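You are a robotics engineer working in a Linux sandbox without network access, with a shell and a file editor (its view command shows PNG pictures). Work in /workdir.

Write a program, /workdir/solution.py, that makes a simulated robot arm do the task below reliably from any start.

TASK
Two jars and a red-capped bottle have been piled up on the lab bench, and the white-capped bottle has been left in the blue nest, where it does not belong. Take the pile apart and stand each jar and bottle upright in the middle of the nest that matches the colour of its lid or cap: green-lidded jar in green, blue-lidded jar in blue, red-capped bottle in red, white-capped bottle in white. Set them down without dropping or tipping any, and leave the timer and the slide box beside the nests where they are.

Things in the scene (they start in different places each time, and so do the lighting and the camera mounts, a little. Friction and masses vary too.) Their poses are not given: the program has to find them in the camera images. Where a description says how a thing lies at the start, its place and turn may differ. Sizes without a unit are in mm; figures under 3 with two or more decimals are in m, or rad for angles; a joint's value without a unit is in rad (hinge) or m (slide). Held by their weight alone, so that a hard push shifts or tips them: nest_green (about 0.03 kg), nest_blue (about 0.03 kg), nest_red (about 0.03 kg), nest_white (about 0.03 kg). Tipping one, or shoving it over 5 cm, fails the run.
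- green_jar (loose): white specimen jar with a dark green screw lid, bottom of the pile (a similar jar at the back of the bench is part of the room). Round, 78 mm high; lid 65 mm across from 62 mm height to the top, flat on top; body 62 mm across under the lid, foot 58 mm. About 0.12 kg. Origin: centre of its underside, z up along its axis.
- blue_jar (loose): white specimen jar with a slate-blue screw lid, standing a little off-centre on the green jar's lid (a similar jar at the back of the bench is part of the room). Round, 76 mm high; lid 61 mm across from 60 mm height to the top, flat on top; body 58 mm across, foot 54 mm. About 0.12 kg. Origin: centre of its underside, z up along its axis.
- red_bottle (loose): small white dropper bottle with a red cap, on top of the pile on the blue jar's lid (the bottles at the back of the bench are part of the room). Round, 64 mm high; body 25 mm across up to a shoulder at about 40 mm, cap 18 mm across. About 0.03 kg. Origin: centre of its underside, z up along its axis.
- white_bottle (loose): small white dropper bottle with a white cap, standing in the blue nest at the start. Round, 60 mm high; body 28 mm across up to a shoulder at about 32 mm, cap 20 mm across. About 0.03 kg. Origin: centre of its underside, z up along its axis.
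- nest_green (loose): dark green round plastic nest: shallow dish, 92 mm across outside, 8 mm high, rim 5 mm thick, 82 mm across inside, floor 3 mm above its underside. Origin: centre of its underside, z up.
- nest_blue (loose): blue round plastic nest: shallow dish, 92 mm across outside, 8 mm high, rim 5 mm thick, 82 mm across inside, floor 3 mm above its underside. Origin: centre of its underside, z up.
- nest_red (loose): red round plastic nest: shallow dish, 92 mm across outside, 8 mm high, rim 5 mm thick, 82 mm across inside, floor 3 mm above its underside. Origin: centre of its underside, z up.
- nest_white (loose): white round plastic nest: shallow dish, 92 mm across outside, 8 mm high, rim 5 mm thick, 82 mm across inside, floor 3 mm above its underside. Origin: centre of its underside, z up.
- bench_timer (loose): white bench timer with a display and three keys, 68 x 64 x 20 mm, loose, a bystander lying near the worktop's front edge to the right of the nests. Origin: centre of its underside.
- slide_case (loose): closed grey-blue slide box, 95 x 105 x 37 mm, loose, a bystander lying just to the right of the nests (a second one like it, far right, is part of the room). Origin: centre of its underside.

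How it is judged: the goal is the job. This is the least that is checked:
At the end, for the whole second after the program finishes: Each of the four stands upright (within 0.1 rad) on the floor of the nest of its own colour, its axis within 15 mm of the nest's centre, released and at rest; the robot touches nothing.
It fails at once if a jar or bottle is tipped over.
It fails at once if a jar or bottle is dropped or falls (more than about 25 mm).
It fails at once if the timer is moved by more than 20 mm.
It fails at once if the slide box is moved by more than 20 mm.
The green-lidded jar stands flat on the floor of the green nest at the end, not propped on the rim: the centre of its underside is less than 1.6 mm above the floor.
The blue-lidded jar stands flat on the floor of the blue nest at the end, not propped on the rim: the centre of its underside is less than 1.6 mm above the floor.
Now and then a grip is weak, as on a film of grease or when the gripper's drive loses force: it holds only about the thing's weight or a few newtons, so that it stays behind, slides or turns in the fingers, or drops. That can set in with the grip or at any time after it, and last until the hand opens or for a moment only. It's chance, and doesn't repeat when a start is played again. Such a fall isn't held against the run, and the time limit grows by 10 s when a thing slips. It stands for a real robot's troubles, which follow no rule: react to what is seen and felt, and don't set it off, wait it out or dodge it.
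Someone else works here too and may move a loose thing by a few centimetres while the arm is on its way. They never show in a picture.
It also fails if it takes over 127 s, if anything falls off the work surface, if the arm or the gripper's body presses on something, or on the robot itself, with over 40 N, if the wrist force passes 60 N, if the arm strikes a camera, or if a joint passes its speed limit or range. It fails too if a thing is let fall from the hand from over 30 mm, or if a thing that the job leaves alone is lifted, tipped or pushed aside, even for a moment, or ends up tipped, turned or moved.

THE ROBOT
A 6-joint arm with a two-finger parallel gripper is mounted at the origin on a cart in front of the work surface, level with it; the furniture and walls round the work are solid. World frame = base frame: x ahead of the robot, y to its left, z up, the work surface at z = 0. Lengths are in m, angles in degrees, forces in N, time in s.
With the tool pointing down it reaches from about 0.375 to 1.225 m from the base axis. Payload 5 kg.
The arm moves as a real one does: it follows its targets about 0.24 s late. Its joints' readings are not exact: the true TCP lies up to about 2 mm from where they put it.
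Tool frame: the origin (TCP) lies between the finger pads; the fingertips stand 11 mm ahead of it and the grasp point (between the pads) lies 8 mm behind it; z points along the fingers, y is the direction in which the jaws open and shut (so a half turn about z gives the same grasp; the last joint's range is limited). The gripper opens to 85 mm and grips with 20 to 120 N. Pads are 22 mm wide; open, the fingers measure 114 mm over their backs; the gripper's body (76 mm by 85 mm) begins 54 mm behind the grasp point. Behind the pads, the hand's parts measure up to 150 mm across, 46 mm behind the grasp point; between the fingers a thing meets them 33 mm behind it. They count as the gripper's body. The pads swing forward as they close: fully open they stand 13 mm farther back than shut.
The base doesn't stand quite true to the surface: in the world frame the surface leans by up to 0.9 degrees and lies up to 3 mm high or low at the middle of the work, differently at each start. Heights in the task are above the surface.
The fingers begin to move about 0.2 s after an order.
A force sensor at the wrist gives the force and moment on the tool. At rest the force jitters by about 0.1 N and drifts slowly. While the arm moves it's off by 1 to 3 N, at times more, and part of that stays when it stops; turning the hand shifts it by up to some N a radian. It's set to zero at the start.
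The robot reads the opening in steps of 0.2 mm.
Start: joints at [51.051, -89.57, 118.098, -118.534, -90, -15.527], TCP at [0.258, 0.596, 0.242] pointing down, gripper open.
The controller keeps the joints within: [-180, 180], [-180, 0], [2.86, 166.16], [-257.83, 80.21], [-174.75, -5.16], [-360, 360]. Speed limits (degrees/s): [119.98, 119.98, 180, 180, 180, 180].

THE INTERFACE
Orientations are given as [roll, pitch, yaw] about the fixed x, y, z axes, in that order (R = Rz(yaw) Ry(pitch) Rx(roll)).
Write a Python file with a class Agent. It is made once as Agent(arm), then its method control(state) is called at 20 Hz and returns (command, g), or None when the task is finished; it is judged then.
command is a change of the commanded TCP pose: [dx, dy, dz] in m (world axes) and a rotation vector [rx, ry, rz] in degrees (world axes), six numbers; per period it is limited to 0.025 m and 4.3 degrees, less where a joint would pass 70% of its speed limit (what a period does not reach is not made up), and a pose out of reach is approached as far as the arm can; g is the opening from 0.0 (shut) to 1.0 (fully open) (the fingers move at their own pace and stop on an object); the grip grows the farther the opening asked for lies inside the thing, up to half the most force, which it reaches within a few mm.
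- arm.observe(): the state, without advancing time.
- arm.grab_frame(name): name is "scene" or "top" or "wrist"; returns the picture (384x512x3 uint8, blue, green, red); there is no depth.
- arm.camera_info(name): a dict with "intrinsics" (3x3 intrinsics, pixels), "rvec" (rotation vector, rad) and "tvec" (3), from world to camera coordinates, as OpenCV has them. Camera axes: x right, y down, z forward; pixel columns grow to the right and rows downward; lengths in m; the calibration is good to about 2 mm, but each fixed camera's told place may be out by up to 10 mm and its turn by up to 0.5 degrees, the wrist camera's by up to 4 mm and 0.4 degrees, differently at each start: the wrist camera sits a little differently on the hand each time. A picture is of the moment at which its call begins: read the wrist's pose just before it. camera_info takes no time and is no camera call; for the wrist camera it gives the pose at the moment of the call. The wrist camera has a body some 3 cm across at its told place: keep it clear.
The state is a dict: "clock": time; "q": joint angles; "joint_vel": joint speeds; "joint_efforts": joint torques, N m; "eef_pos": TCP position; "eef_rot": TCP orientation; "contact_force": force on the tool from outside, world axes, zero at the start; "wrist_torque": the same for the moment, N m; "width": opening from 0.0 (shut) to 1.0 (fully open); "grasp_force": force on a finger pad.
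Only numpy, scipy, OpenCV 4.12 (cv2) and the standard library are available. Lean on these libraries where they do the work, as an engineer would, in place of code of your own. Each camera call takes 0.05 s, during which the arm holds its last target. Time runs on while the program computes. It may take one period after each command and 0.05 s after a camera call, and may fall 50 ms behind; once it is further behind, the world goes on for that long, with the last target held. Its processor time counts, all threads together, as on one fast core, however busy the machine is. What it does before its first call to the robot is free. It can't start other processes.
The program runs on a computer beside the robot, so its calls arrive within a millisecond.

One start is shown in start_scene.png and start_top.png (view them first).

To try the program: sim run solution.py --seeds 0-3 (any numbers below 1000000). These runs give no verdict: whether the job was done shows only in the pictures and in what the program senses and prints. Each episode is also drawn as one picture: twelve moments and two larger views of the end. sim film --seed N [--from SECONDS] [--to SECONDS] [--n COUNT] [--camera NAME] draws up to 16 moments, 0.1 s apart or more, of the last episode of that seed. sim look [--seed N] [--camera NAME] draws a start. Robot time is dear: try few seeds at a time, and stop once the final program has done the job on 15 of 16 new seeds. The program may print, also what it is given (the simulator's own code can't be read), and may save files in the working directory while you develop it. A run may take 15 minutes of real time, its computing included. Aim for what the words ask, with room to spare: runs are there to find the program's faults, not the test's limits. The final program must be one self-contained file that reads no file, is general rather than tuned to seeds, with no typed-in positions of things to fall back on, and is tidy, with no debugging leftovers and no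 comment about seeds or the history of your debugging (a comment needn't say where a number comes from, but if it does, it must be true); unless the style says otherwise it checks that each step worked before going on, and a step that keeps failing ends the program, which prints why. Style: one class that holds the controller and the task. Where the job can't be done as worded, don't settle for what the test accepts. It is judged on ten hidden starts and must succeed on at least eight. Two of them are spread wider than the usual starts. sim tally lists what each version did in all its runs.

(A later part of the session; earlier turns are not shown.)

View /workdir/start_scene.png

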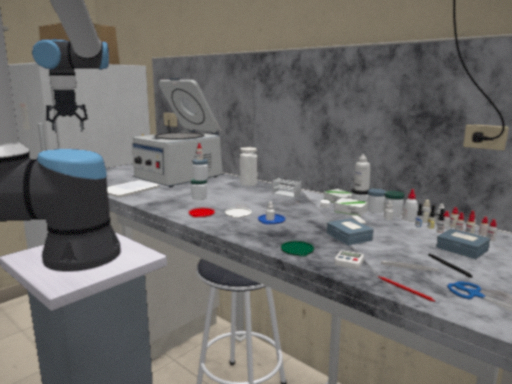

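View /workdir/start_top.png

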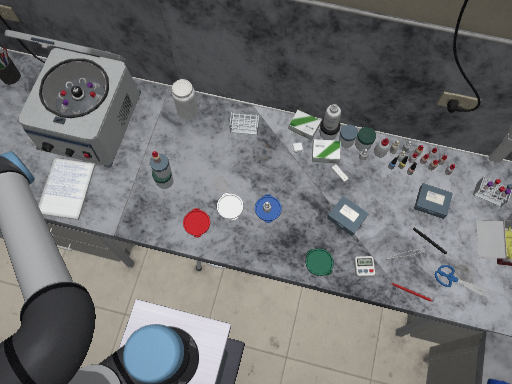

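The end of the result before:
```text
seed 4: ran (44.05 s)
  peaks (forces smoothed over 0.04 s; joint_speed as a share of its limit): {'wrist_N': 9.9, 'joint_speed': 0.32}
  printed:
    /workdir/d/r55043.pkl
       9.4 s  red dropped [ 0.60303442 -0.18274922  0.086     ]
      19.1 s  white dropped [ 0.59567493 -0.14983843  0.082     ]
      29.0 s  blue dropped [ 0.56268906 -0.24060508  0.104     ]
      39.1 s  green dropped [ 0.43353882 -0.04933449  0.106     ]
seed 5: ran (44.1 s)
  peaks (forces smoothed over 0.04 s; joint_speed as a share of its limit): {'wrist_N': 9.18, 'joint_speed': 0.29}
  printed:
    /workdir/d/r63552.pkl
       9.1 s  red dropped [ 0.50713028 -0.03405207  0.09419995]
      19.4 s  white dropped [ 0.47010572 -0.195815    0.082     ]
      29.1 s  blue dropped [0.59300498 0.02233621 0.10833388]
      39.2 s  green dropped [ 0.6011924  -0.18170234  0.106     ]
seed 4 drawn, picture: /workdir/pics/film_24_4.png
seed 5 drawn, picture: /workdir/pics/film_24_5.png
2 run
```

```bash
cd /workdir; cp d/r55043.pkl d/drop4.pkl; cp d/r63552.pkl d/drop5.pkl; python3 - <<'E'
from rec import *
T=[]
for f in ('d/drop4.pkl','d/drop5.pkl'):
    L,_=load(f); I=[l[3] for l in L if l[0]=='wrist' and abs(l[1]['eef_pos'][2]-.262)<.002 and l[1]['clock']>8]
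    T+=[np.hstack(I[0::2]),np.hstack(I[1::2])]
cv2.imwrite('pics/m.png',np.vstack(T))
E
```

View /workdir/pics/m.png

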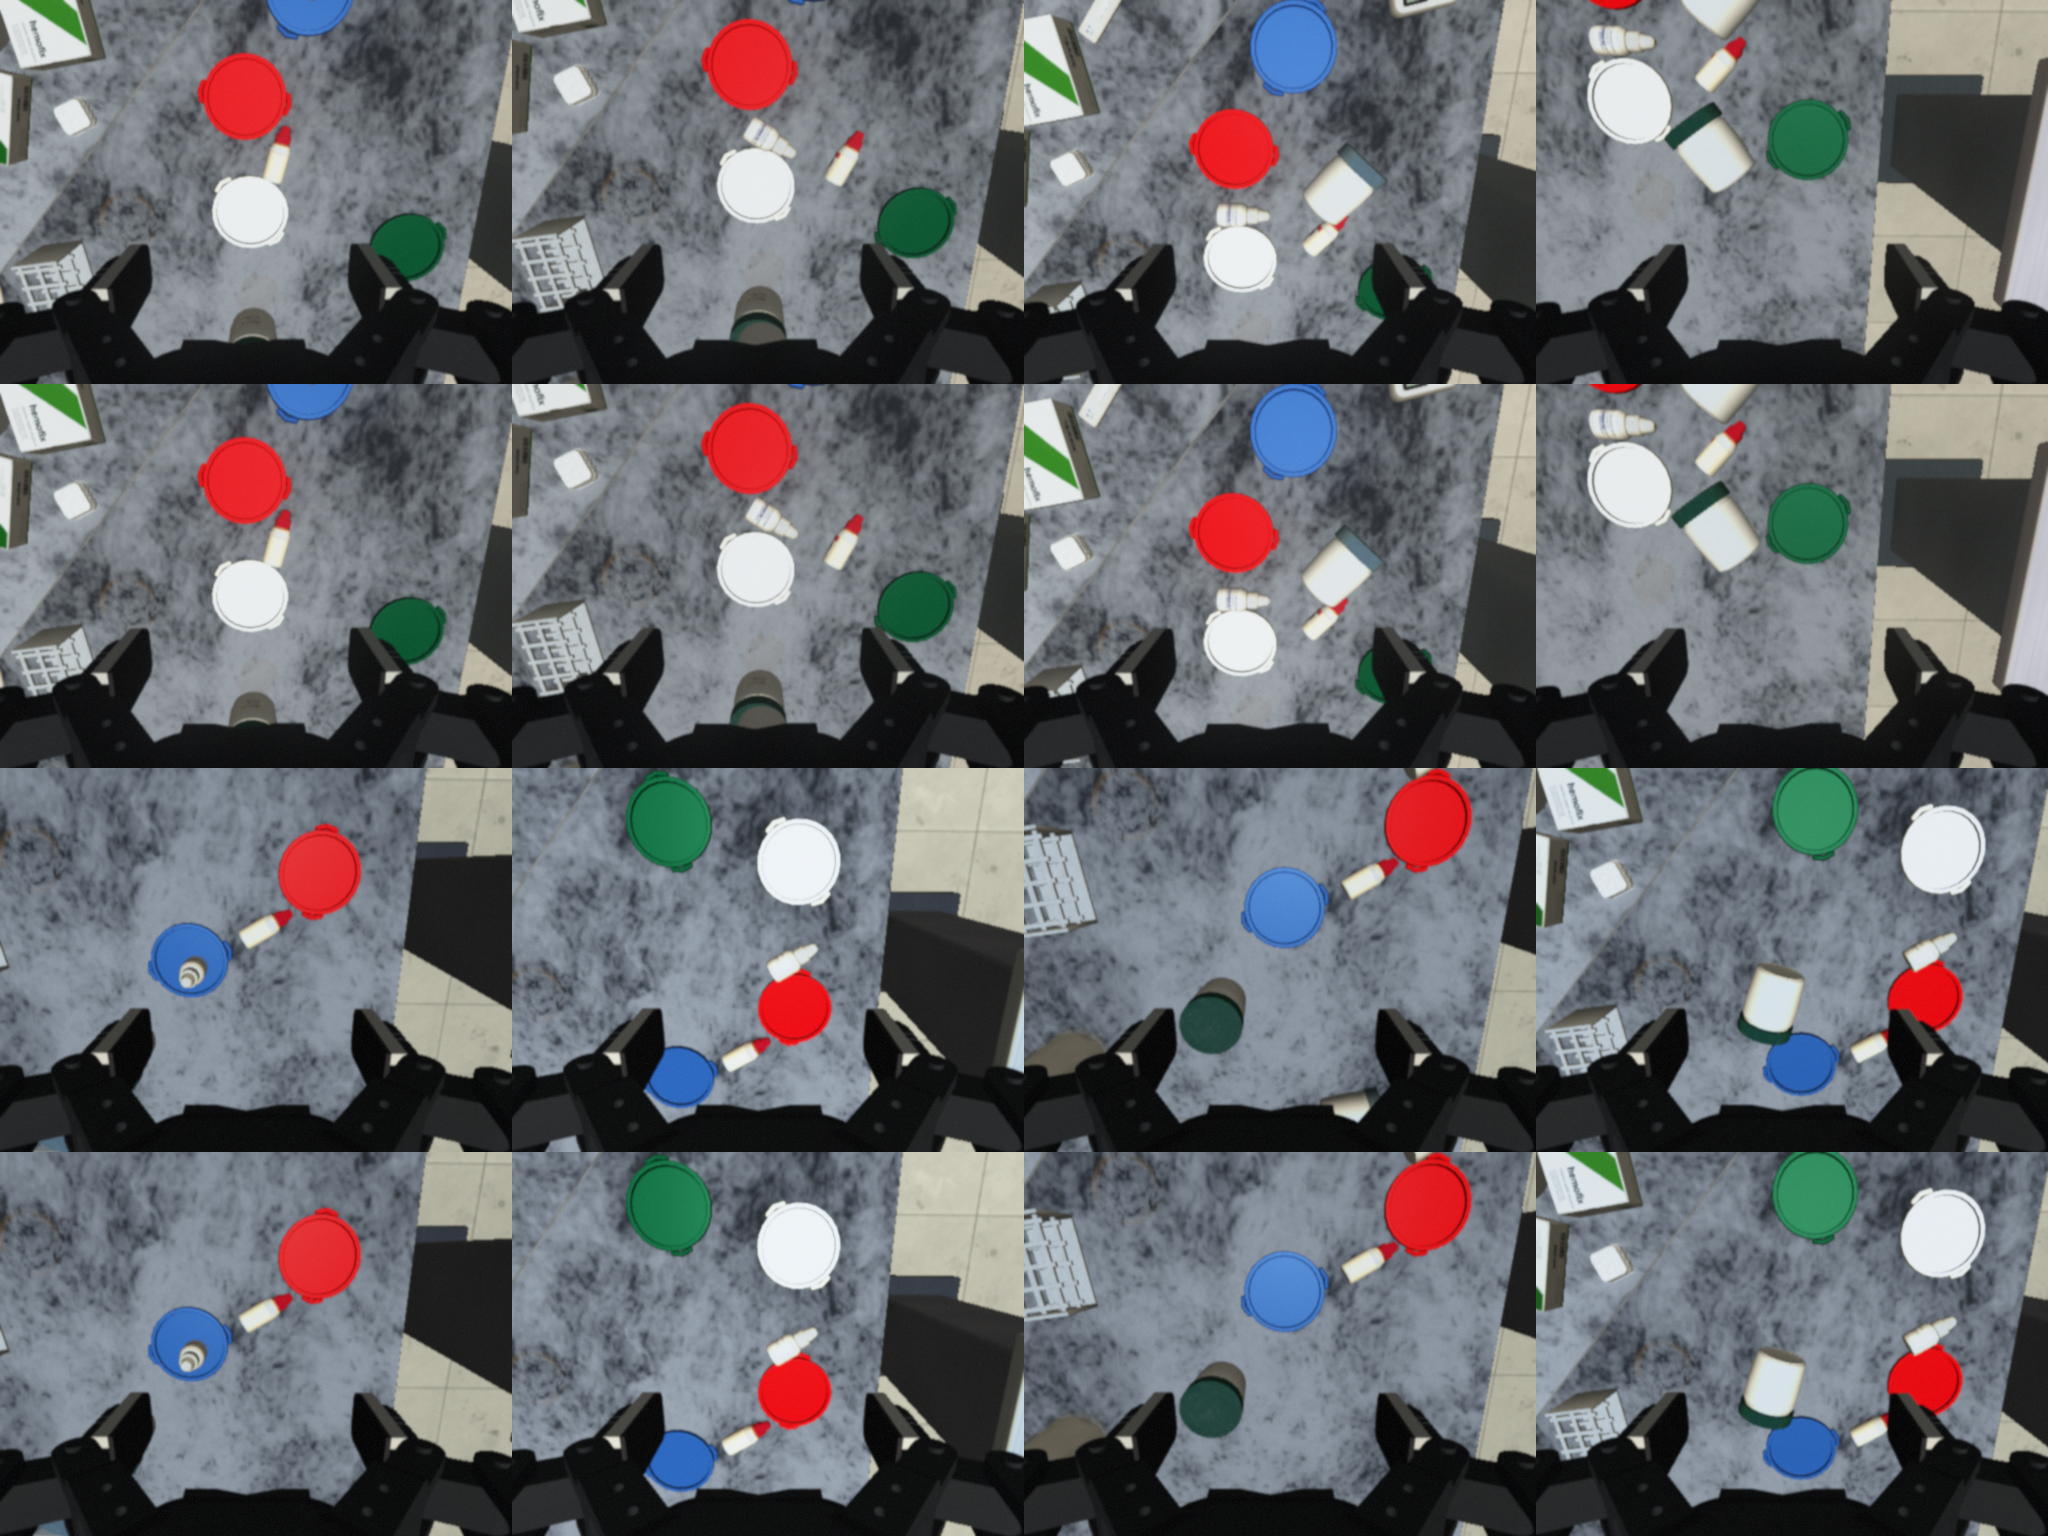

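```bash
cd /workdir; python3 - <<'E'
s=open('v1.py').read()
vision=s[s.index("    # ------------------------------------------------------------------ cameras"):]
head='''"""Take a pile of jars and bottles apart and stand each in the nest of its colour.

The fixed cameras give rough places. The wrist camera, whose mount is calibrated on the
fingertips, measures each thing and nest just before the hand acts on it, by fitting the
outline of its known shape. Things are set down by touch and looked at afterwards. A thing
that slips out of the hand is searched for and, if it lies on its side, stood up again.

A step that fails but can be tried again raises InterruptedError; RuntimeError ends the job.
"""
from types import SimpleNamespace

import cv2
import numpy as np
from scipy.optimize import least_squares
from scipy.spatial.transform import Rotation

MM = 1e-3
PERIOD = 0.05
UP = np.array([0.0, 0.0, 1.0])

# The things, in the order in which they are moved. Shapes are stacks of rings (radius and
# height in mm). "outlines" are the parts whose edges are fitted on a standing thing, each
# with the colour it shows. "grip" and "side_grip" say how far from the foot the grasp point
# lies when the thing stands and when it lies.
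RED_BOTTLE = [(12, 0), (12.5, 2), (12.5, 38), (9, 52), (4, 64)]
WHITE_BOTTLE = [(13.5, 0), (14, 2), (14, 30), (9.5, 47), (4.5, 60)]
THINGS = {
    "red": SimpleNamespace(
        radius=12.5 * MM, height=64 * MM, grip=36 * MM, side_grip=30 * MM, opening=60 * MM,
        cap_colour="red", shape=RED_BOTTLE,
        outlines=[("any", RED_BOTTLE), ("red", [(9, 44), (9, 52), (4, 64)])]),
    "white": SimpleNamespace(
        radius=14 * MM, height=60 * MM, grip=32 * MM, side_grip=28 * MM, opening=60 * MM,
        cap_colour="white", shape=WHITE_BOTTLE, outlines=[("pale", WHITE_BOTTLE)]),
    "blue": SimpleNamespace(
        radius=30.5 * MM, height=76 * MM, grip=54 * MM, side_grip=52 * MM, opening=85 * MM,
        cap_colour="slate", shape=[(27, 0), (29, 6), (30.5, 60), (30.5, 76)],
        outlines=[("slate", [(30.5, 60), (30.5, 75), (29.5, 76)])]),
    "green": SimpleNamespace(
        radius=32.5 * MM, height=78 * MM, grip=56 * MM, side_grip=54 * MM, opening=85 * MM,
        cap_colour="green", shape=[(29, 0), (31, 6), (32.5, 62), (32.5, 78)],
        outlines=[("green", [(32.5, 62), (32.5, 77), (31.5, 78)])]),
}
NEST_RINGS = [(46, 0), (46, 8)]
NEST_RADIUS = 46 * MM
NEST_FLOOR = 3 * MM
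WORK_AREA = np.array([[0.30, -0.48], [0.82, 0.40]])     # the stretch of bench that is searched

FULL_OPENING = 85 * MM
GRASP_BEHIND_TCP = 8 * MM
# Fingers, knuckles, body, camera and wrist as balls (x, y, z, radius) about the grasp point.
HAND = np.array([(0, 0, 5, 14), (0, 44, 5, 14), (0, -44, 5, 14), (0, 56, -35, 20),
                 (0, -56, -35, 20), (0, 0, -85, 50), (72, 4, -124, 22), (0, 0, -160, 50),
                 (0, 0, -270, 90)]) * MM
# A turn of the hand is (yaw, pitch) in degrees. The usual one points straight down and has
# the camera on the robot's right.
USUAL_TURN = np.array([-90.0, 0.0])
SIDE_PITCH = 45.0

SPEED = 0.35
CARRY_SPEED = 0.22
NEAR_SPEED = 0.09
TOUCH_SPEED = 0.007
TURN_SPEED = 80.0
CARRY_HEIGHT = 50 * MM      # of a carried thing's foot above the bench
HOVER_HEIGHT = 42 * MM      # of the grasp point above a thing's top
SEARCH_HEIGHT = 0.28
TOUCH_FORCE = 2.0
BUMP_FORCE = 12.0
FIRM_GRIP = 45.0
GOOD_FIT = 0.6
CENTRED = 7 * MM
ATTEMPTS = 7


class Agent:
    def __init__(self, arm):
        self.arm = arm
        self.state = None
        self.mount_error = np.zeros(3)
        self.target = None          # wanted grasp point
        self.turn = None            # wanted turn of the hand
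        self.sent = None            # TCP position and rotation commanded so far
        self.opening = FULL_OPENING
        self.nests = {}             # centre of each nest's underside
        self.places = {}            # centre of each thing's underside
        self.bench = {}             # measured points of the bench top
        self.held = None            # name, and foot and axis in the tool frame
        self.task = self.run()

    def control(self, state):
        self.state = state
        try:
            return next(self.task), self.opening / FULL_OPENING
        except StopIteration:
            return None
        except RuntimeError as reason:
            self.say(f"stopped: {reason}")
            return None

    def say(self, text):
        print(f"{self.state['clock']:6.1f} s  {text}")

    # ------------------------------------------------------------------ the task

    def run(self):
        self.target = self.grasp_point()
        self.turn = np.array([self.state["eef_rot"][2], 0.0])
        self.sent = self.tcp_pose()
        self.calibrate_mount()
        self.nests, level = self.survey()
        for name in ("green", "blue", "red"):
            self.places[name] = level
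            level = level + THINGS[name].height * UP
        self.places["white"] = self.nests["blue"] + NEST_FLOOR * UP

        for name in THINGS:
            yield from self.put_in_nest(name)
        self.say("checking the earlier ones again")
        for name in ("blue", "white", "red"):
            yield from self.put_in_nest(name)
        yield from self.move(self.target + 50 * MM * UP)
        yield from self.wait(0.4)
        self.say("all four stand in their nests")

    def put_in_nest(self, name):
        """Work on one thing until it is seen standing in the middle of its nest."""
        lost = False
        for _ in range(ATTEMPTS):
            try:
                if lost:
                    heading = yield from self.search(name)
                    if heading is not None:
                        yield from self.pick_lying(name, heading)
                elif not self.held:
                    view = yield from self.inspect(name)
                    if self.is_home(view, name):
                        return
                    yield from self.pick(name)
                lost = False
                if self.held:
                    yield from self.place(name)
            except InterruptedError as reason:
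                self.say(f"{name}: {reason}")
                lost = not self.held
                yield from self.withdraw(name)
        raise RuntimeError(f"the {name} one is not in its nest after {ATTEMPTS} attempts")

    def inspect(self, name):
        """Hover over a standing thing with the hand open and measure its place."""
        thing = THINGS[name]
        self.opening = thing.opening
        for _ in range(3):
            base = self.places[name]
            turn = self.free_turn(name, base + thing.grip * UP)
            yield from self.travel(base + (thing.height + HOVER_HEIGHT) * UP, turn)
            yield from self.settle(2 * MM)
            view = self.take_picture()
            if not self.measure_thing(view, name):
                raise InterruptedError("does not stand where it was")
            if self.apart(self.places[name], base) < 25 * MM:
                return view
        raise InterruptedError("does not stay in one place")

    def is_home(self, view, name):
        if self.apart(self.places[name], self.nests[name]) > NEST_RADIUS + 30 * MM:
            return False
        self.mask_out(view, self.ring_points(THINGS[name].shape, self.places[name]))
        if not self.measure_nest(view, name):
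            return False
        miss = self.apart(self.places[name], self.nests[name])
        self.say(f"{name}: stands {miss / MM:.1f} mm from the middle of its nest")
        return miss < CENTRED

    def pick(self, name):
        """Grip a standing thing and lift it a little; let it be if the grip is not sound."""
        thing = THINGS[name]
        height = self.places[name][2] + thing.grip
        yield from self.move(self.places[name] + (thing.height + 26 * MM) * UP, speed=NEAR_SPEED)
        yield from self.move(self.places[name] + thing.grip * UP, speed=NEAR_SPEED, guard=True)
        yield from self.settle()
        if not self.measure_thing(self.take_picture(), name, reach=9 * MM):
            raise InterruptedError("is not between the fingers")
        if self.apart(self.places[name], self.target) > 1.2 * MM:
            yield from self.move(np.append(self.places[name][:2], height), speed=NEAR_SPEED)
            yield from self.settle()
        yield from self.close_on(name, np.append(self.target[:2], height - thing.grip), UP)
        if self.state["grasp_force"] > FIRM_GRIP:
            yield from self.move(self.target + 10 * MM * UP, speed=NEAR_SPEED)
            yield from self.settle(3 * MM)
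            if not self.measure_held(self.take_picture()) and self.state["grasp_force"] > FIRM_GRIP:
                return
            yield from self.touch_down(height)
        self.say(f"{name}: the grip is not sound, taking hold again")
        yield from self.release(thing.opening)

    def place(self, name):
        """Carry the held thing over its nest, lower it until it lands, and let go."""
        held = self.held
        stand_off = np.zeros(3)
        for _ in range(5):
            nest = self.nests[name]
            pitch = np.degrees(np.arctan2(held.axis[0], -held.axis[2]))
            turn = self.free_turn(name, nest - held.foot @ held.axis * UP, pitch)
            tool = self.rotation(turn)
            goal = nest + CARRY_HEIGHT * UP - tool.apply(held.foot - stand_off)
            yield from self.travel(goal, turn)
            yield from self.settle(2 * MM)
            view = self.take_picture()
            slipped = self.measure_held(view)
            if not self.measure_nest(view, name):
                stand_off = np.array([-45, 0, -45]) * MM
            elif slipped or stand_off.any() or self.apart(self.nests[name], nest) > 20 * MM:
                stand_off = np.zeros(3)
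            else:
                break
        else:
            raise InterruptedError("cannot be lined up with its nest")

        def above_floor(height):
            return self.nests[name] + (NEST_FLOOR + height) * UP - tool.apply(held.foot)

        yield from self.move(above_floor(16 * MM), speed=NEAR_SPEED, guard=True)
        yield from self.settle(2 * MM)
        view = self.take_picture()
        self.measure_held(view)
        if not self.measure_nest(view, name) or self.apart(above_floor(0), self.target) > 8 * MM:
            raise InterruptedError("is no longer lined up with its nest")
        yield from self.move(above_floor(8 * MM), speed=NEAR_SPEED, guard=True)
        yield from self.touch_down(above_floor(-8 * MM - held.slide)[2])
        self.places[name] = self.nests[name] + NEST_FLOOR * UP
        yield from self.release(THINGS[name].opening)
        if abs(pitch) > 10:
            yield from self.move(self.target - tool.apply(70 * MM * UP), speed=CARRY_SPEED)

    # ------------------------------------------------------------------ after a slip

    def withdraw(self, name):
        """Stop where the arm is and rise clear."""
        self.target = self.grasp_point()
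        if not self.held:
            self.opening = THINGS[name].opening
        yield from self.wait(0.5)
        try:
            yield from self.move(self.target + 40 * MM * UP, speed=NEAR_SPEED)
        except InterruptedError:
            yield from self.withdraw(name)

    def search(self, name):
        """Look for a thing from above. Returns its heading if it lies, None if it stands."""
        self.opening = FULL_OPENING
        last = self.target[:2]
        middle = WORK_AREA.mean(axis=0)
        spots = sorted((middle + (0, y) for y in (-0.24, -0.06, 0.12, 0.3)),
                       key=lambda spot: np.linalg.norm(spot - last))
        for spot in [last] + spots:
            yield from self.travel(np.append(spot, SEARCH_HEIGHT), USUAL_TURN)
            yield from self.settle(2 * MM)
            view = self.take_picture()
            for nest in self.nests:
                if self.apart(self.nests[nest], view.centre) < 0.2:
                    self.measure_nest(view, nest)
            score, base, heading = self.find_anywhere(view, name, spot)
            if score > GOOD_FIT:
                self.say(f"{name}: found {'standing' if heading is None else 'lying'}")
                self.places[name] = base
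                return heading
        raise RuntimeError(f"the {name} one is nowhere to be seen")

    def pick_lying(self, name, heading):
        """Grip a lying thing with the hand leaning over its top end, ready to stand it up.

        Where the hand has no room to lean, the thing is first turned round on the spot.
        """
        thing = THINGS[name]
        self.opening = thing.opening
        middle = self.places[name] + thing.height / 2 * self.level_axis(heading)
        yield from self.travel(middle + 0.11 * UP, np.array([self.unwind(heading + 180), 0.0]))
        heading = yield from self.watch_lying(name, heading)
        turn = np.array([self.unwind(heading + 180), SIDE_PITCH])
        turn_round = self.room(name, self.side_grasp(name, heading, turn), turn) < 5 * MM
        if turn_round:
            turn[1] = 0.0
        back = self.rotation(turn).apply(-UP)
        yield from self.travel(self.side_grasp(name, heading, turn) + 65 * MM * back, turn)
        heading = yield from self.watch_lying(name, heading)
        grasp = self.side_grasp(name, heading, turn)
        turn[0] += (heading - turn[0]) % 360 - 180
        yield from self.move(grasp + 55 * MM * back, turn, NEAR_SPEED)
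        yield from self.move(grasp + 6 * MM * back, speed=NEAR_SPEED, guard=True)
        # The pads swing forward as they close: feel for the bench that far below them.
        swing = (self.pad_setback(thing.opening) - self.pad_setback(2 * thing.radius)) * back[2]
        if thing.radius < 20 * MM:
            yield from self.touch_down(grasp[2] - swing - 1.5 * MM)
            grasp[2] = self.target[2] + swing + 1.5 * MM
        yield from self.move(grasp, speed=NEAR_SPEED)
        yield from self.settle()
        yield from self.close_on(name, self.places[name], self.level_axis(heading))
        if turn_round:
            yield from self.turn_round(name, grasp)
        yield from self.move(grasp + 80 * MM * UP, speed=CARRY_SPEED)

    def turn_round(self, name, grasp):
        """Lay the held thing down again, pointing where the hand has room to lean."""
        yaw = self.free_turn(name, grasp, SIDE_PITCH)[0]
        yield from self.move(grasp + 40 * MM * UP, speed=NEAR_SPEED)
        yield from self.travel(self.target, np.array([yaw, 0.0]))
        yield from self.move(grasp + 12 * MM * UP, speed=NEAR_SPEED, guard=True)
        yield from self.touch_down(grasp[2] - 8 * MM)
        yield from self.release(THINGS[name].opening)
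        raise InterruptedError("turned round to make room for the hand")

    def watch_lying(self, name, heading):
        """Measure a lying thing until it has all but stopped rolling; returns its heading."""
        yield from self.settle(2 * MM)
        for look in range(12):
            before = self.places[name]
            score, base, heading = self.locate_lying(self.take_picture(), name, before, heading)
            self.say(f"  lying {np.round(base / MM, 1)} {heading:.0f} q {score:.2f}")
            if score < GOOD_FIT - 0.15:
                raise InterruptedError("has rolled away")
            self.places[name] = base
            if look and self.apart(base, before) < 2 * MM:
                break
            yield from self.wait(0.3)
        return heading

    def side_grasp(self, name, heading, turn):
        """The grasp point on a lying thing, high enough for the pads to clear the bench."""
        thing = THINGS[name]
        tool = self.rotation(turn).as_matrix()
        point = self.places[name] + thing.side_grip * self.level_axis(heading)
        pad_depth = 19 * MM * abs(tool[2, 2]) + 11 * MM * abs(tool[2, 0])
        point[2] += max(6 * MM, pad_depth + 3 * MM - thing.radius)
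        return point + self.pad_setback(2 * thing.radius) * tool[:, 2]

    # ------------------------------------------------------------------ gripping

    def close_on(self, name, base, axis):
        """Shut the fingers, slowly over the last stretch, and check what they hold."""
        diameter = 2 * THINGS[name].radius
        self.opening = diameter + 8 * MM
        yield from self.wait(0.2)
        while self.opening > diameter - 14 * MM:
            self.opening -= 1.5 * MM
            yield from self.wait(PERIOD)
        yield from self.wait(0.3)
        if not -7 * MM < self.width() - diameter < 3 * MM:
            raise InterruptedError(f"the fingers closed to {self.width() / MM:.0f} mm")
        to_tool = self.rotation(self.turn).inv()
        self.held = SimpleNamespace(name=name, slide=0.0, axis=to_tool.apply(axis) * [1, 0, 1],
                                    foot=to_tool.apply(base - self.target) * [1, 0, 1])

    def touch_down(self, lowest):
        """Lower the hand slowly until the wrist feels contact, or down to a height."""
        forces = []
        while self.target[2] > lowest:
            forces.append(self.state["contact_force"][2])
            if forces[-1] - np.median(forces[-12:]) > TOUCH_FORCE:
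                self.target = np.append(self.target[:2], self.grasp_point()[2] + 0.3 * MM)
                break
            yield from self.step(self.target - TOUCH_SPEED * PERIOD * UP, self.turn)
        else:
            yield from self.wait(0.2)

    def release(self, opening):
        """Open the fingers, slowly at first, and check that they have let go."""
        self.held = None
        width = self.width()
        for gap in np.arange(-3, 7, 1.5) * MM:
            self.opening = min(width + gap, FULL_OPENING)
            yield from self.wait(PERIOD)
        self.opening = opening
        for _ in range(40):
            yield from self.wait(PERIOD)
            if self.width() > opening - 4 * MM:
                return
        raise RuntimeError("the fingers do not open")

    # ------------------------------------------------------------------ moving

    def tcp_pose(self):
        return (np.array(self.state["eef_pos"]),
                Rotation.from_euler("xyz", self.state["eef_rot"], degrees=True))

    def grasp_point(self):
        position, tool = self.tcp_pose()
        return position - tool.apply(GRASP_BEHIND_TCP * UP)

    def width(self):
        return self.state["width"] * FULL_OPENING

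    @staticmethod
    def rotation(turn):
        return Rotation.from_euler("ZXY", [turn[0], 180, turn[1]], degrees=True)

    @staticmethod
    def unwind(yaw):
        """The same yaw within half a turn of the usual one."""
        return USUAL_TURN[0] + (yaw - USUAL_TURN[0] + 180) % 360 - 180

    @staticmethod
    def level_axis(heading):
        return np.array([np.cos(np.radians(heading)), np.sin(np.radians(heading)), 0.0])

    @staticmethod
    def apart(first, second):
        return np.linalg.norm(first[:2] - second[:2])

    def step(self, point, turn):
        """One period's command towards a pose of the grasp point; watches a held thing."""
        self.target, self.turn = point, turn
        tool = self.rotation(turn)
        shift = point + tool.apply(GRASP_BEHIND_TCP * UP) - self.sent[0]
        twist = (tool * self.sent[1].inv()).as_rotvec(degrees=True)
        shift /= max(1, np.linalg.norm(shift) / 0.024)
        twist /= max(1, np.linalg.norm(twist) / 4.2)
        self.sent = self.sent[0] + shift, Rotation.from_rotvec(twist, degrees=True) * self.sent[1]
        yield np.concatenate([shift, twist])
        if self.held and self.width() < self.opening + 1.5 * MM:
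            self.held = None
            raise InterruptedError("slipped out of the fingers")

    def wait(self, seconds):
        for _ in range(round(seconds / PERIOD)):
            yield from self.step(self.target, self.turn)

    def settle(self, tolerance=0.5 * MM):
        """Wait until the arm is at its target, making up what the speed limits have cut off."""
        for period in range(1, 80):
            skew = (self.tcp_pose()[1] * self.rotation(self.turn).inv()).magnitude()
            if np.linalg.norm(self.grasp_point() - self.target) < tolerance and skew < 0.015:
                return
            if period % 20 == 0:
                self.sent = self.tcp_pose()
            yield from self.wait(PERIOD)
        raise InterruptedError("the arm does not reach its target")

    def follow(self, path, turn, speed, guard=False):
        """Run along a polyline with a smooth start and stop, turning on the way."""
        start, force = self.turn, self.state["contact_force"]
        along = np.append(0, np.cumsum(np.linalg.norm(np.diff(path, axis=0), axis=1) + 1e-9))
        seconds = max(1.5 * along[-1] / speed, np.sqrt(1.5 * along[-1] / speed),
                      1.5 * np.linalg.norm(turn - start) / TURN_SPEED)
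        for t in np.linspace(0, 1, int(seconds / PERIOD) + 2)[1:]:
            share = t * t * (3 - 2 * t)
            point = np.array([np.interp(share * along[-1], along, axis) for axis in path.T])
            yield from self.step(point, start + share * (turn - start))
            if guard and np.linalg.norm(self.state["contact_force"] - force) > BUMP_FORCE:
                raise InterruptedError("the hand met something")

    def move(self, point, turn=None, speed=SPEED, guard=False):
        turn = self.turn if turn is None else turn
        yield from self.follow(np.array([self.target, point]), turn, speed, guard)

    def travel(self, goal, turn):
        """Go to a pose, rising only as far as the things on the way require."""
        speed = CARRY_SPEED if self.held else SPEED
        distance = self.apart(goal, self.target)
        if distance < 10 * MM and np.abs(turn - self.turn).max() < 1:
            yield from self.move(goal, turn, speed)
            return
        path = np.linspace(self.target, goal, 30)
        needed = np.zeros(len(path)) if self.held else path[:, 2]
        for between in np.linspace(self.turn, turn, 7):
            gaps, levels = self.hand_gaps(self.held and self.held.name, path, between)
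            over_things = np.where(gaps < 35 * MM, levels + 20 * MM, 0).max(axis=(1, 2))
            over_bench = CARRY_HEIGHT - self.balls(between)[:, 2].min()
            needed = np.maximum(needed, np.maximum(over_things, over_bench))
        along = np.linspace(0, distance, len(path))
        path[:, 2] = np.max(needed - 1.5 * np.abs(along[:, None] - along), axis=1)
        if path[0, 2] > self.target[2] + 2 * MM:
            yield from self.move(path[0], speed=speed)
        path[:, 2] = np.maximum(path[:, 2], self.target[2] - 1.5 * along)
        path[0] = self.target
        yield from self.follow(path, turn, speed)
        yield from self.move(goal, speed=speed, guard=True)

    def balls(self, turn):
        """Hand and held thing about the grasp point: rows of x, y, underside, radius."""
        balls = HAND
        if self.held:
            radius = THINGS[self.held.name].radius
            balls = np.vstack([HAND, np.append(self.held.foot + radius * self.held.axis, radius)])
        centres = self.rotation(turn).apply(balls[:, :3])
        return np.column_stack([centres - balls[:, 3:] * UP, balls[:, 3]])

    def hand_gaps(self, name, points, turn):
        """Sideways gaps between the hand's balls and all things but the named one.

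        Also returns the heights of the grasp point at which each ball is level with each top.
        """
        balls = self.balls(turn)
        things = np.array([(*base[:2], base[2] + THINGS[other].height, THINGS[other].radius)
                           for other, base in self.places.items() if other != name])
        centres = points[:, None, None, :2] + balls[:, None, :2]
        gaps = np.linalg.norm(centres - things[:, :2], axis=-1) - balls[:, 3:] - things[:, 3]
        return gaps, things[:, 2] - balls[:, 2:3]

    def room(self, name, point, turn):
        """The hand's least gap to other things, and a leaning wrist's to the area's edges."""
        gaps, levels = self.hand_gaps(name, point[None], turn)
        room = np.min(gaps[0][levels > point[2] - 15 * MM], initial=35 * MM)
        if abs(turn[1]) > 20:
            wrist = point[:2] + self.rotation(turn).apply(HAND[-1, :3])[:2]
            room = min(room, np.linalg.norm(wrist) - 0.4, *(WORK_AREA[1] - wrist - (0, 0.1)))
        return room

    def free_turn(self, name, point, pitch=0.0):
        """The turn nearest the usual one that leaves the hand room at a grasp point."""
        span = 180 if abs(pitch) > 20 else 90
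        turns = [USUAL_TURN + (yaw, pitch) for yaw in range(-span, span + 1, 15)]
        return max(turns, key=lambda turn: self.room(name, point, turn)
                   - 0.05 * MM * abs(turn[0] - USUAL_TURN[0]))

    # ------------------------------------------------------------------ measuring

    def bench_height(self, point):
        """The bench's height at a place, from a plane through the points measured so far."""
        known = np.array(list(self.bench.values())).reshape(-1, 3)
        rows = np.column_stack([np.ones(len(known)), known[:, :2] - point[:2]])
        nearly_level = np.diag([0.3, 0.15, 0.15])
        plane = np.linalg.lstsq(np.vstack([rows, nearly_level]), np.append(known[:, 2], [0, 0, 0]))
        return plane[0][0]

    def measure_nest(self, view, name):
        """Update a nest's place from a wrist picture; False if it is not seen well."""
        base, quality, seen = self.locate(view, [(name, NEST_RINGS)], self.nests[name], 0.075, 2 * MM)
        self.say(f"  nest {name} {np.round(base / MM, 1)} q {quality:.2f} {seen:.2f}")
        if quality < GOOD_FIT or seen < 0.3:
            return False
        self.nests[name] = self.bench[name] = base
        return True

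    def measure_thing(self, view, name, reach=0.06):
        """Update a standing thing's place from a wrist picture; False if it is not seen well.

        A jar's size in the picture gives its height. A bottle is too slim for that, and takes
        its height from the lid or the nest that it stands on.
        """
        guess = self.places[name].copy()
        if name == "red" and guess[2] > THINGS["green"].height + THINGS["blue"].height / 2:
            if self.measure_thing(view, "blue", reach):
                guess[2] = self.places["blue"][2] + THINGS["blue"].height
                self.places["green"] = self.places["blue"] - THINGS["green"].height * UP
                self.bench["pile"] = self.places["green"]
        if name == "white" and self.apart(guess, self.nests["blue"]) < NEST_RADIUS:
            if self.measure_nest(view, "blue"):
                guess[2] = self.nests["blue"][2] + NEST_FLOOR
        spread = 3 * MM if THINGS[name].radius > 20 * MM else 0.3 * MM
        base, quality, seen = self.locate(view, THINGS[name].outlines, guess, reach, spread)
        self.say(f"  thing {name} {np.round(base / MM, 1)} q {quality:.2f} {seen:.2f}")
        if quality < GOOD_FIT or seen < 0.4:
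            return False
        self.places[name] = base
        return True

    def measure_held(self, view):
        """Update how the held thing sits in the hand and mask it; True if it has slipped."""
        held, thing = self.held, THINGS[self.held.name]
        grasp = view.tcp - GRASP_BEHIND_TCP * view.tool[:, 2]
        slides = np.arange(-4, 37) * MM
        poses = []
        for tilt in (0, -5, 5, -10, 10, -20, 20, -30, 30):
            swing = Rotation.from_euler("y", tilt, degrees=True)
            foot, axis = swing.apply(held.foot), swing.apply(held.axis)
            evidence, seen = self.support(view, thing.outlines, grasp + view.tool @ foot,
                                          -slides[:, None] * UP, view.tool @ axis)
            scores = evidence / (seen + 0.02) - 0.005 * abs(tilt) - 2 * np.abs(slides)
            if tilt == 0:
                scores[np.abs(slides) < 3.5 * MM] += 0.15
            poses.append((scores.max(), tilt, slides[scores.argmax()], foot, axis))
        score, tilt, slide, foot, axis = max(poses, key=lambda pose: pose[0])
        self.say(f"  inhand q {score:.2f} tilt {tilt} slide {slide / MM:.0f} w {self.width() / MM:.1f} F {self.state['grasp_force']:.0f}")
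        slipped = tilt != 0 or slide > 3.5 * MM
        if slipped:
            self.say(f"{held.name}: has slid {slide / MM:.0f} mm and turned {tilt} degrees in the hand")
            held.foot, held.axis = foot - slide * view.tool[2], axis
            held.slide += slide
        self.mask_out(view, self.ring_points(thing.shape, grasp + view.tool @ held.foot,
                                             view.tool @ held.axis))
        return slipped

'''
a=vision.index("    def mask_thing("); b=vision.index("    def mask_hand(")
vision=vision[:a]+vision[b:]
vision=vision.replace("def mask_out(self, view, points, border):","def mask_out(self, view, points):").replace("0, 2 * border)","0, 4)").replace("@ view.tool.T, 2)","@ view.tool.T)")
vision=vision.replace("finding things","fitting shapes")
vision=vision.replace('''    def survey(self):''','''    def likeness(self, view, name, base, shifts, axis, gap):
        """For each shift of a thing: how well both its outline and its colours fit, 0 to 1."""
        thing = THINGS[name]
        lying = abs(axis[2]) < 0.5
        outlines = [("any", thing.shape)] if lying else thing.outlines
        evidence, seen = self.support(view, outlines, base, shifts, axis, gap)
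        score = evidence / np.maximum(seen, 0.7)
        if lying:
            radii, heights = np.array(thing.shape).T * MM
            parts = [(colour, [base + h * axis + np.interp(h, heights, radii) * UP
                               for h in thing.height * np.array(shares)])
                     for colour, shares in (("white", (0.1, 0.25, 0.4, 0.55)),
                                            (thing.cap_colour, (0.85, 0.92)))]
        else:
            parts = [(thing.cap_colour, [base + thing.height * UP])]
        bench = np.median(view.image[::8, ::8, 1])
        for colour, points in parts:
            bgr = self.sample(view.image, self.project(view, np.array(points) + shifts[:, None]))
            match = self.colour_match(bgr, colour)
            if colour == "white":
                match *= np.clip((bgr[..., 1] / bench - 1.05) / 0.25, 0, 1)
            score = score * match.mean(axis=1)
        return score

    def best_lying(self, view, name, middle, shifts, headings, gap):
        """The best of a set of lying poses, as (score, base, heading)."""
        poses = []
        for heading in headings:
            axis = self.level_axis(heading)
            base = middle - THINGS[name].height / 2 * axis
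            scores = self.likeness(view, name, base, shifts, axis, gap)
            poses.append((scores.max(), base + shifts[scores.argmax()], heading))
        return max(poses, key=lambda pose: pose[0])

    def locate_lying(self, view, name, base, heading):
        """The pose of a lying thing near a guess, as (score, base, heading)."""
        thing = THINGS[name]
        for span, pitch, turns in ((30 * MM, 3 * MM, (0, -10, 10, -20, 20)),
                                   (4 * MM, 1 * MM, (0, -3, 3, -6, 6))):
            middle = base + thing.height / 2 * self.level_axis(heading)
            score, base, heading = self.best_lying(view, name, middle, self.square(span, pitch),
                                                   heading + np.array(turns), 2.5 + pitch / MM / 2)
        base = self.refine(view, [("any", thing.shape)], base, 1 * MM, self.level_axis(heading))
        return score, base, heading

    def find_anywhere(self, view, name, spot):
        """The likeliest pose of a thing round a spot: (score, base, heading or None)."""
        thing = THINGS[name]
        centre = np.append(spot, self.bench_height(spot) + NEST_FLOOR / 2)
        shifts = self.square(0.26, 4 * MM)
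        points = centre + shifts
        shifts = shifts[np.all((points[:, :2] > WORK_AREA[0]) & (points[:, :2] < WORK_AREA[1]), axis=1)]
        bgr = self.sample(view.image, self.project(view, centre + 2 * thing.radius * UP + shifts[:, None]))
        bright = bgr[:, 0, 1] > 1.15 * np.median(view.image[::8, ::8, 1])
        bright[0] = True
        _, base, heading = self.best_lying(view, name, centre + thing.radius * UP, shifts[bright],
                                           np.arange(0, 360, 15), 3.5)
        poses = [self.locate_lying(view, name, base, heading)]
        pile = [self.places[jar][2] + THINGS[jar].height for jar in ("blue", "green") if jar != name]
        for height in [centre[2]] + pile:
            base = np.append(spot, height)
            base += shifts[self.likeness(view, name, base, shifts, UP, 3.5).argmax()]
            nearby = self.square(4 * MM, 1 * MM)
            scores = self.likeness(view, name, base, nearby, UP, 2.5)
            poses.append((scores.max(), base + nearby[scores.argmax()], None))
        self.say(f"  search {[(round(float(p[0]), 2), np.round(p[1] / MM), p[2]) for p in poses]}")
        return max(poses, key=lambda pose: pose[0])

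    def survey(self):''')
vision=vision.replace('''            ticks = np.arange(-span, span + pitch / 2, pitch)
            shifts = np.stack(np.meshgrid(ticks, ticks, [0.0]), axis=-1).reshape(-1, 3)
''','''            shifts = self.square(span, pitch)
''').replace('''    def locate(self, view, outlines, guess, reach=0.06, height_spread=1.5 * MM):''','''    @staticmethod
    def square(span, pitch):
        """A square grid of level shifts."""
        ticks = np.arange(-span, span + pitch / 2, pitch)
        return np.stack(np.meshgrid(ticks, ticks, [0.0]), axis=-1).reshape(-1, 3)

    def locate(self, view, outlines, guess, reach, height_spread):''')
open('solution.py','w').write(head+vision)
E
sed -i 's/s.ag.held))/s.ag.held and s.ag.held.name))/; s/s.opening,s.held))/s.opening,s.held and s.held.name))/' recorder.txt
cat > off2.py <<'E'
from off import *
from rec import load
out=[]
for f in ('d/drop4.pkl','d/drop5.pkl'):
    L,_=load(f); arm=Arm(); arm.st=L[0][1]; arm.c={l[0]:l[2:4] for l in L[:3]}
    a=Agent(arm); a.state=arm.st; a.calibrate_mount(); a.nests,p=a.survey(); a.places={'green':p,'blue':p+.078*UP}
    I=[l for l in L if l[0]=='wrist' and abs(l[1]['eef_pos'][2]-.262)<.002 and l[1]['clock']>8][::2]
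    for l in I:
        arm.st=l[1]; arm.c['wrist']=l[2:4]; im=l[3].copy()
        print()
        for name in THINGS:
            v=a.take_picture(); t=time.time(); s,b,h=a.find_anywhere(v,name,l[1]['eef_pos'][:2]); print(name,round(s,2),round(time.time()-t,2))
            if s>.4:
                for px in a.project(v,a.outline(v,THINGS[name].shape,b,UP if h is None else a.level_axis(h))[0]): cv2.circle(im,tuple(np.round(px).astype(int)),1,dict(red=(0,0,255),white=(0,255,255),blue=(255,0,0),green=(0,255,0))[name],-1)
                cv2.putText(im,'%.2f'%s,tuple(np.round(px).astype(int)),0,.5,(0,0,0),2)
        out.append(im)
cv2.imwrite('pics/m.png',np.vstack([np.hstack(out[:4]),np.hstack(out[4:])]))
E
python3 off2.py | sed 's/array//g; s/np.int64//g'
```

View /workdir/pics/m.png

```text

   0.0 s    search [(0.95, ([ 585., -156.,   14.]), (255)), (0.95, ([ 574., -211.,    2.]), None), (0.58, ([ 591., -248.,  154.]), None), (0.68, ([ 583., -223.,   78.]), None)]
red 0.95 1.12
   0.0 s    search [(0.76, ([ 576., -196.,   15.]), (74)), (0.83, ([ 578., -185.,    2.]), None), (0.59, ([ 594., -212.,  154.]), None), (0.64, ([ 581., -193.,   78.]), None)]
white 0.83 0.68
   0.0 s    search [(0.53, ([ 833., -322.,   32.]), (130)), (0.31, ([ 509., -293.,    2.]), None), (0.3, ([ 516., -288.,   78.]), None)]
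blue 0.53 0.58
   0.0 s    search [(0.61, ([ 825., -304.,   34.]), (195)), (0.84, ([ 442., -103.,    2.]), None), (0.18, ([ 538., -174.,  154.]), None)]
green 0.84 0.63

   0.0 s    search [(1.0, ([ 522., -123.,   14.]), (240)), (0.7, ([ 651., -251.,    2.]), None), (0.53, ([ 600., -222.,  154.]), None), (0.65, ([ 581., -237.,   78.]), None)]
red 1.0 0.92
   0.0 s    search [(0.92, ([ 619., -182.,   15.]), (153)), (0.8, ([ 607., -181.,    2.]), None), (0.54, ([ 740., -152.,  154.]), None), (0.75, ([ 602., -188.,   78.]), None)]
white 0.92 0.65
   0.0 s    search [(0.58, ([315.,   9.,  32.]), (326)), (0.59, ([606.,  55.,   2.]), None), (0.49, ([602.,   0.,  78.]), None)]
blue 0.59 0.66
   0.0 s    search [(0.52, ([359., -46.,  34.]), (327)), (0.96, ([448., -94.,   2.]), None), (0.28, ([ 511., -137.,  154.]), None)]
green 0.96 0.59

   0.0 s    search [(0.95, ([ 528., -126.,   14.]), (225)), (0.68, ([ 572., -247.,    2.]), None), (0.63, ([ 604., -284.,  154.]), None), (0.65, ([ 626., -273.,   78.]), None)]
red 0.95 0.97
   0.0 s    search [(0.92, ([ 636., -168.,   15.]), (183)), (0.66, ([ 784., -322.,    2.]), None), (0.68, ([ 519., -252.,  154.]), None), (0.6, ([ 531., -184.,   78.]), None)]
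white 0.92 0.78
   0.0 s    search [(0.98, ([ 518., -184.,   31.]), (228)), (0.36, ([ 472., -261.,    2.]), None), (0.34, ([ 487., -278.,   78.]), None)]
blue 0.98 0.6
   0.0 s    search [(0.6, ([ 787., -286.,   34.]), (275)), (0.14, ([448., -81.,   2.]), None), (0.05, ([ 484., -220.,  154.]), None)]
green 0.6 0.6

   0.0 s    search [(1.0, ([ 528., -128.,   13.]), (225)), (0.78, ([ 487., -160.,    2.]), None), (0.34, ([ 457., -145.,  154.]), None), (0.49, ([ 470., -150.,   78.]), None)]
red 1.0 0.68
   0.0 s    search [(1.0, ([ 635., -173.,   15.]), (177)), (0.71, ([ 507., -147.,    2.]), None), (0.47, ([ 530., -144.,  154.]), None), (0.61, ([ 494., -134.,   78.]), None)]
white 1.0 0.53
   0.0 s    search [(1.0, ([497., -30.,  32.]), (304)), (0.33, ([ 471., -113.,    2.]), None), (0.23, ([ 513., -164.,   78.]), None)]
blue 1.0 0.44
   0.0 s    search [(0.99, ([495., -29.,  33.]), (306)), (0.63, ([414., -79.,   2.]), None), (0.2, ([412., -89., 154.]), None)]
green 0.99 0.45

   0.0 s    search [(1.0, ([522., -16.,  13.]), (210)), (0.87, ([480., -47.,   2.]), None), (0.6, ([ 468., -112.,  154.]), None), (0.65, ([ 452., -120.,   78.]), None)]
red 1.0 0.78
   0.0 s    search [(0.76, ([576.,   9.,  15.]), (63)), (1.0, ([580.,  19.,   2.]), None), (0.55, ([507., -65., 154.]), None), (0.66, ([506., -46.,  78.]), None)]
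white 1.0 0.62
   0.0 s    search [(0.64, ([ 312., -182.,   32.]), (90)), (0.37, ([ 721., -100.,    2.]), None), (0.38, ([ 427., -146.,   78.]), None)]
blue 0.64 0.54
   0.0 s    search [(0.07, ([595.,  32.,  34.]), (67)), (0.0, ([523., 210.,   2.]), None), (0.0, ([ 299., -298.,  154.]), None)]
green 0.07 0.55

   0.0 s    search [(1.0, ([524., -16.,  13.]), (210)), (0.87, ([479., -63.,   2.]), None), (0.75, ([ 440., -171.,  154.]), None), (0.72, ([ 424., -135.,   78.]), None)]
red 1.0 0.83
   0.0 s    search [(1.0, ([ 466., -139.,   15.]), (210)), (0.74, ([ 454., -150.,    2.]), None), (0.52, ([ 489., -144.,  154.]), None), (0.6, ([ 457., -178.,   78.]), None)]
white 1.0 0.56
   0.0 s    search [(0.59, ([ 312., -293.,   32.]), (93)), (0.46, ([478., -22.,   2.]), None), (0.41, ([456., -84.,  78.]), None)]
blue 0.59 0.51
   0.0 s    search [(0.29, ([ 662., -286.,   34.]), (195)), (0.82, ([ 555., -294.,    2.]), None), (0.24, ([ 496., -280.,  154.]), None)]
green 0.82 0.49

   0.0 s    search [(1.0, ([520., -17.,  13.]), (210)), (0.67, ([ 450., -119.,    2.]), None), (0.65, ([510., -80., 154.]), None), (0.62, ([487., -46.,  78.]), None)]
red 1.0 0.89
   0.0 s    search [(0.65, ([467., -38.,  15.]), (21)), (0.83, ([501., -29.,   2.]), None), (0.53, ([545., -40., 154.]), None), (0.7, ([524., -33.,  78.]), None)]
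white 0.83 0.66
   0.0 s    search [(0.5, ([801., -62.,  32.]), (56)), (1.0, ([667., 121.,   2.]), None), (0.51, ([655.,  88.,  78.]), None)]
blue 1.0 0.6
   0.0 s    search [(0.35, ([607.,  43.,  34.]), (57)), (1.0, ([665., 117.,   2.]), None), (0.15, ([630.,  20., 154.]), None)]
green 1.0 0.56

   0.0 s    search [(0.89, ([ 422., -174.,   14.]), (48)), (0.82, ([ 429., -125.,    2.]), None), (0.74, ([ 507., -178.,  154.]), None), (0.84, ([ 465., -142.,   78.]), None)]
red 0.89 0.79
   0.0 s    search [(1.0, ([ 463., -137.,   15.]), (210)), (0.65, ([ 775., -301.,    2.]), None), (0.79, ([ 613., -157.,  154.]), None), (0.59, ([ 744., -290.,   78.]), None)]
white 1.0 0.59
   0.0 s    search [(1.0, ([ 615., -130.,   31.]), (75)), (0.43, ([ 735., -120.,    2.]), None), (0.43, ([ 564., -140.,   78.]), None)]
blue 1.0 0.51
   0.0 s    search [(1.0, ([ 614., -135.,   33.]), (75)), (0.79, ([ 578., -293.,    2.]), None), (0.26, ([ 578., -283.,  154.]), None)]
green 1.0 0.57
```

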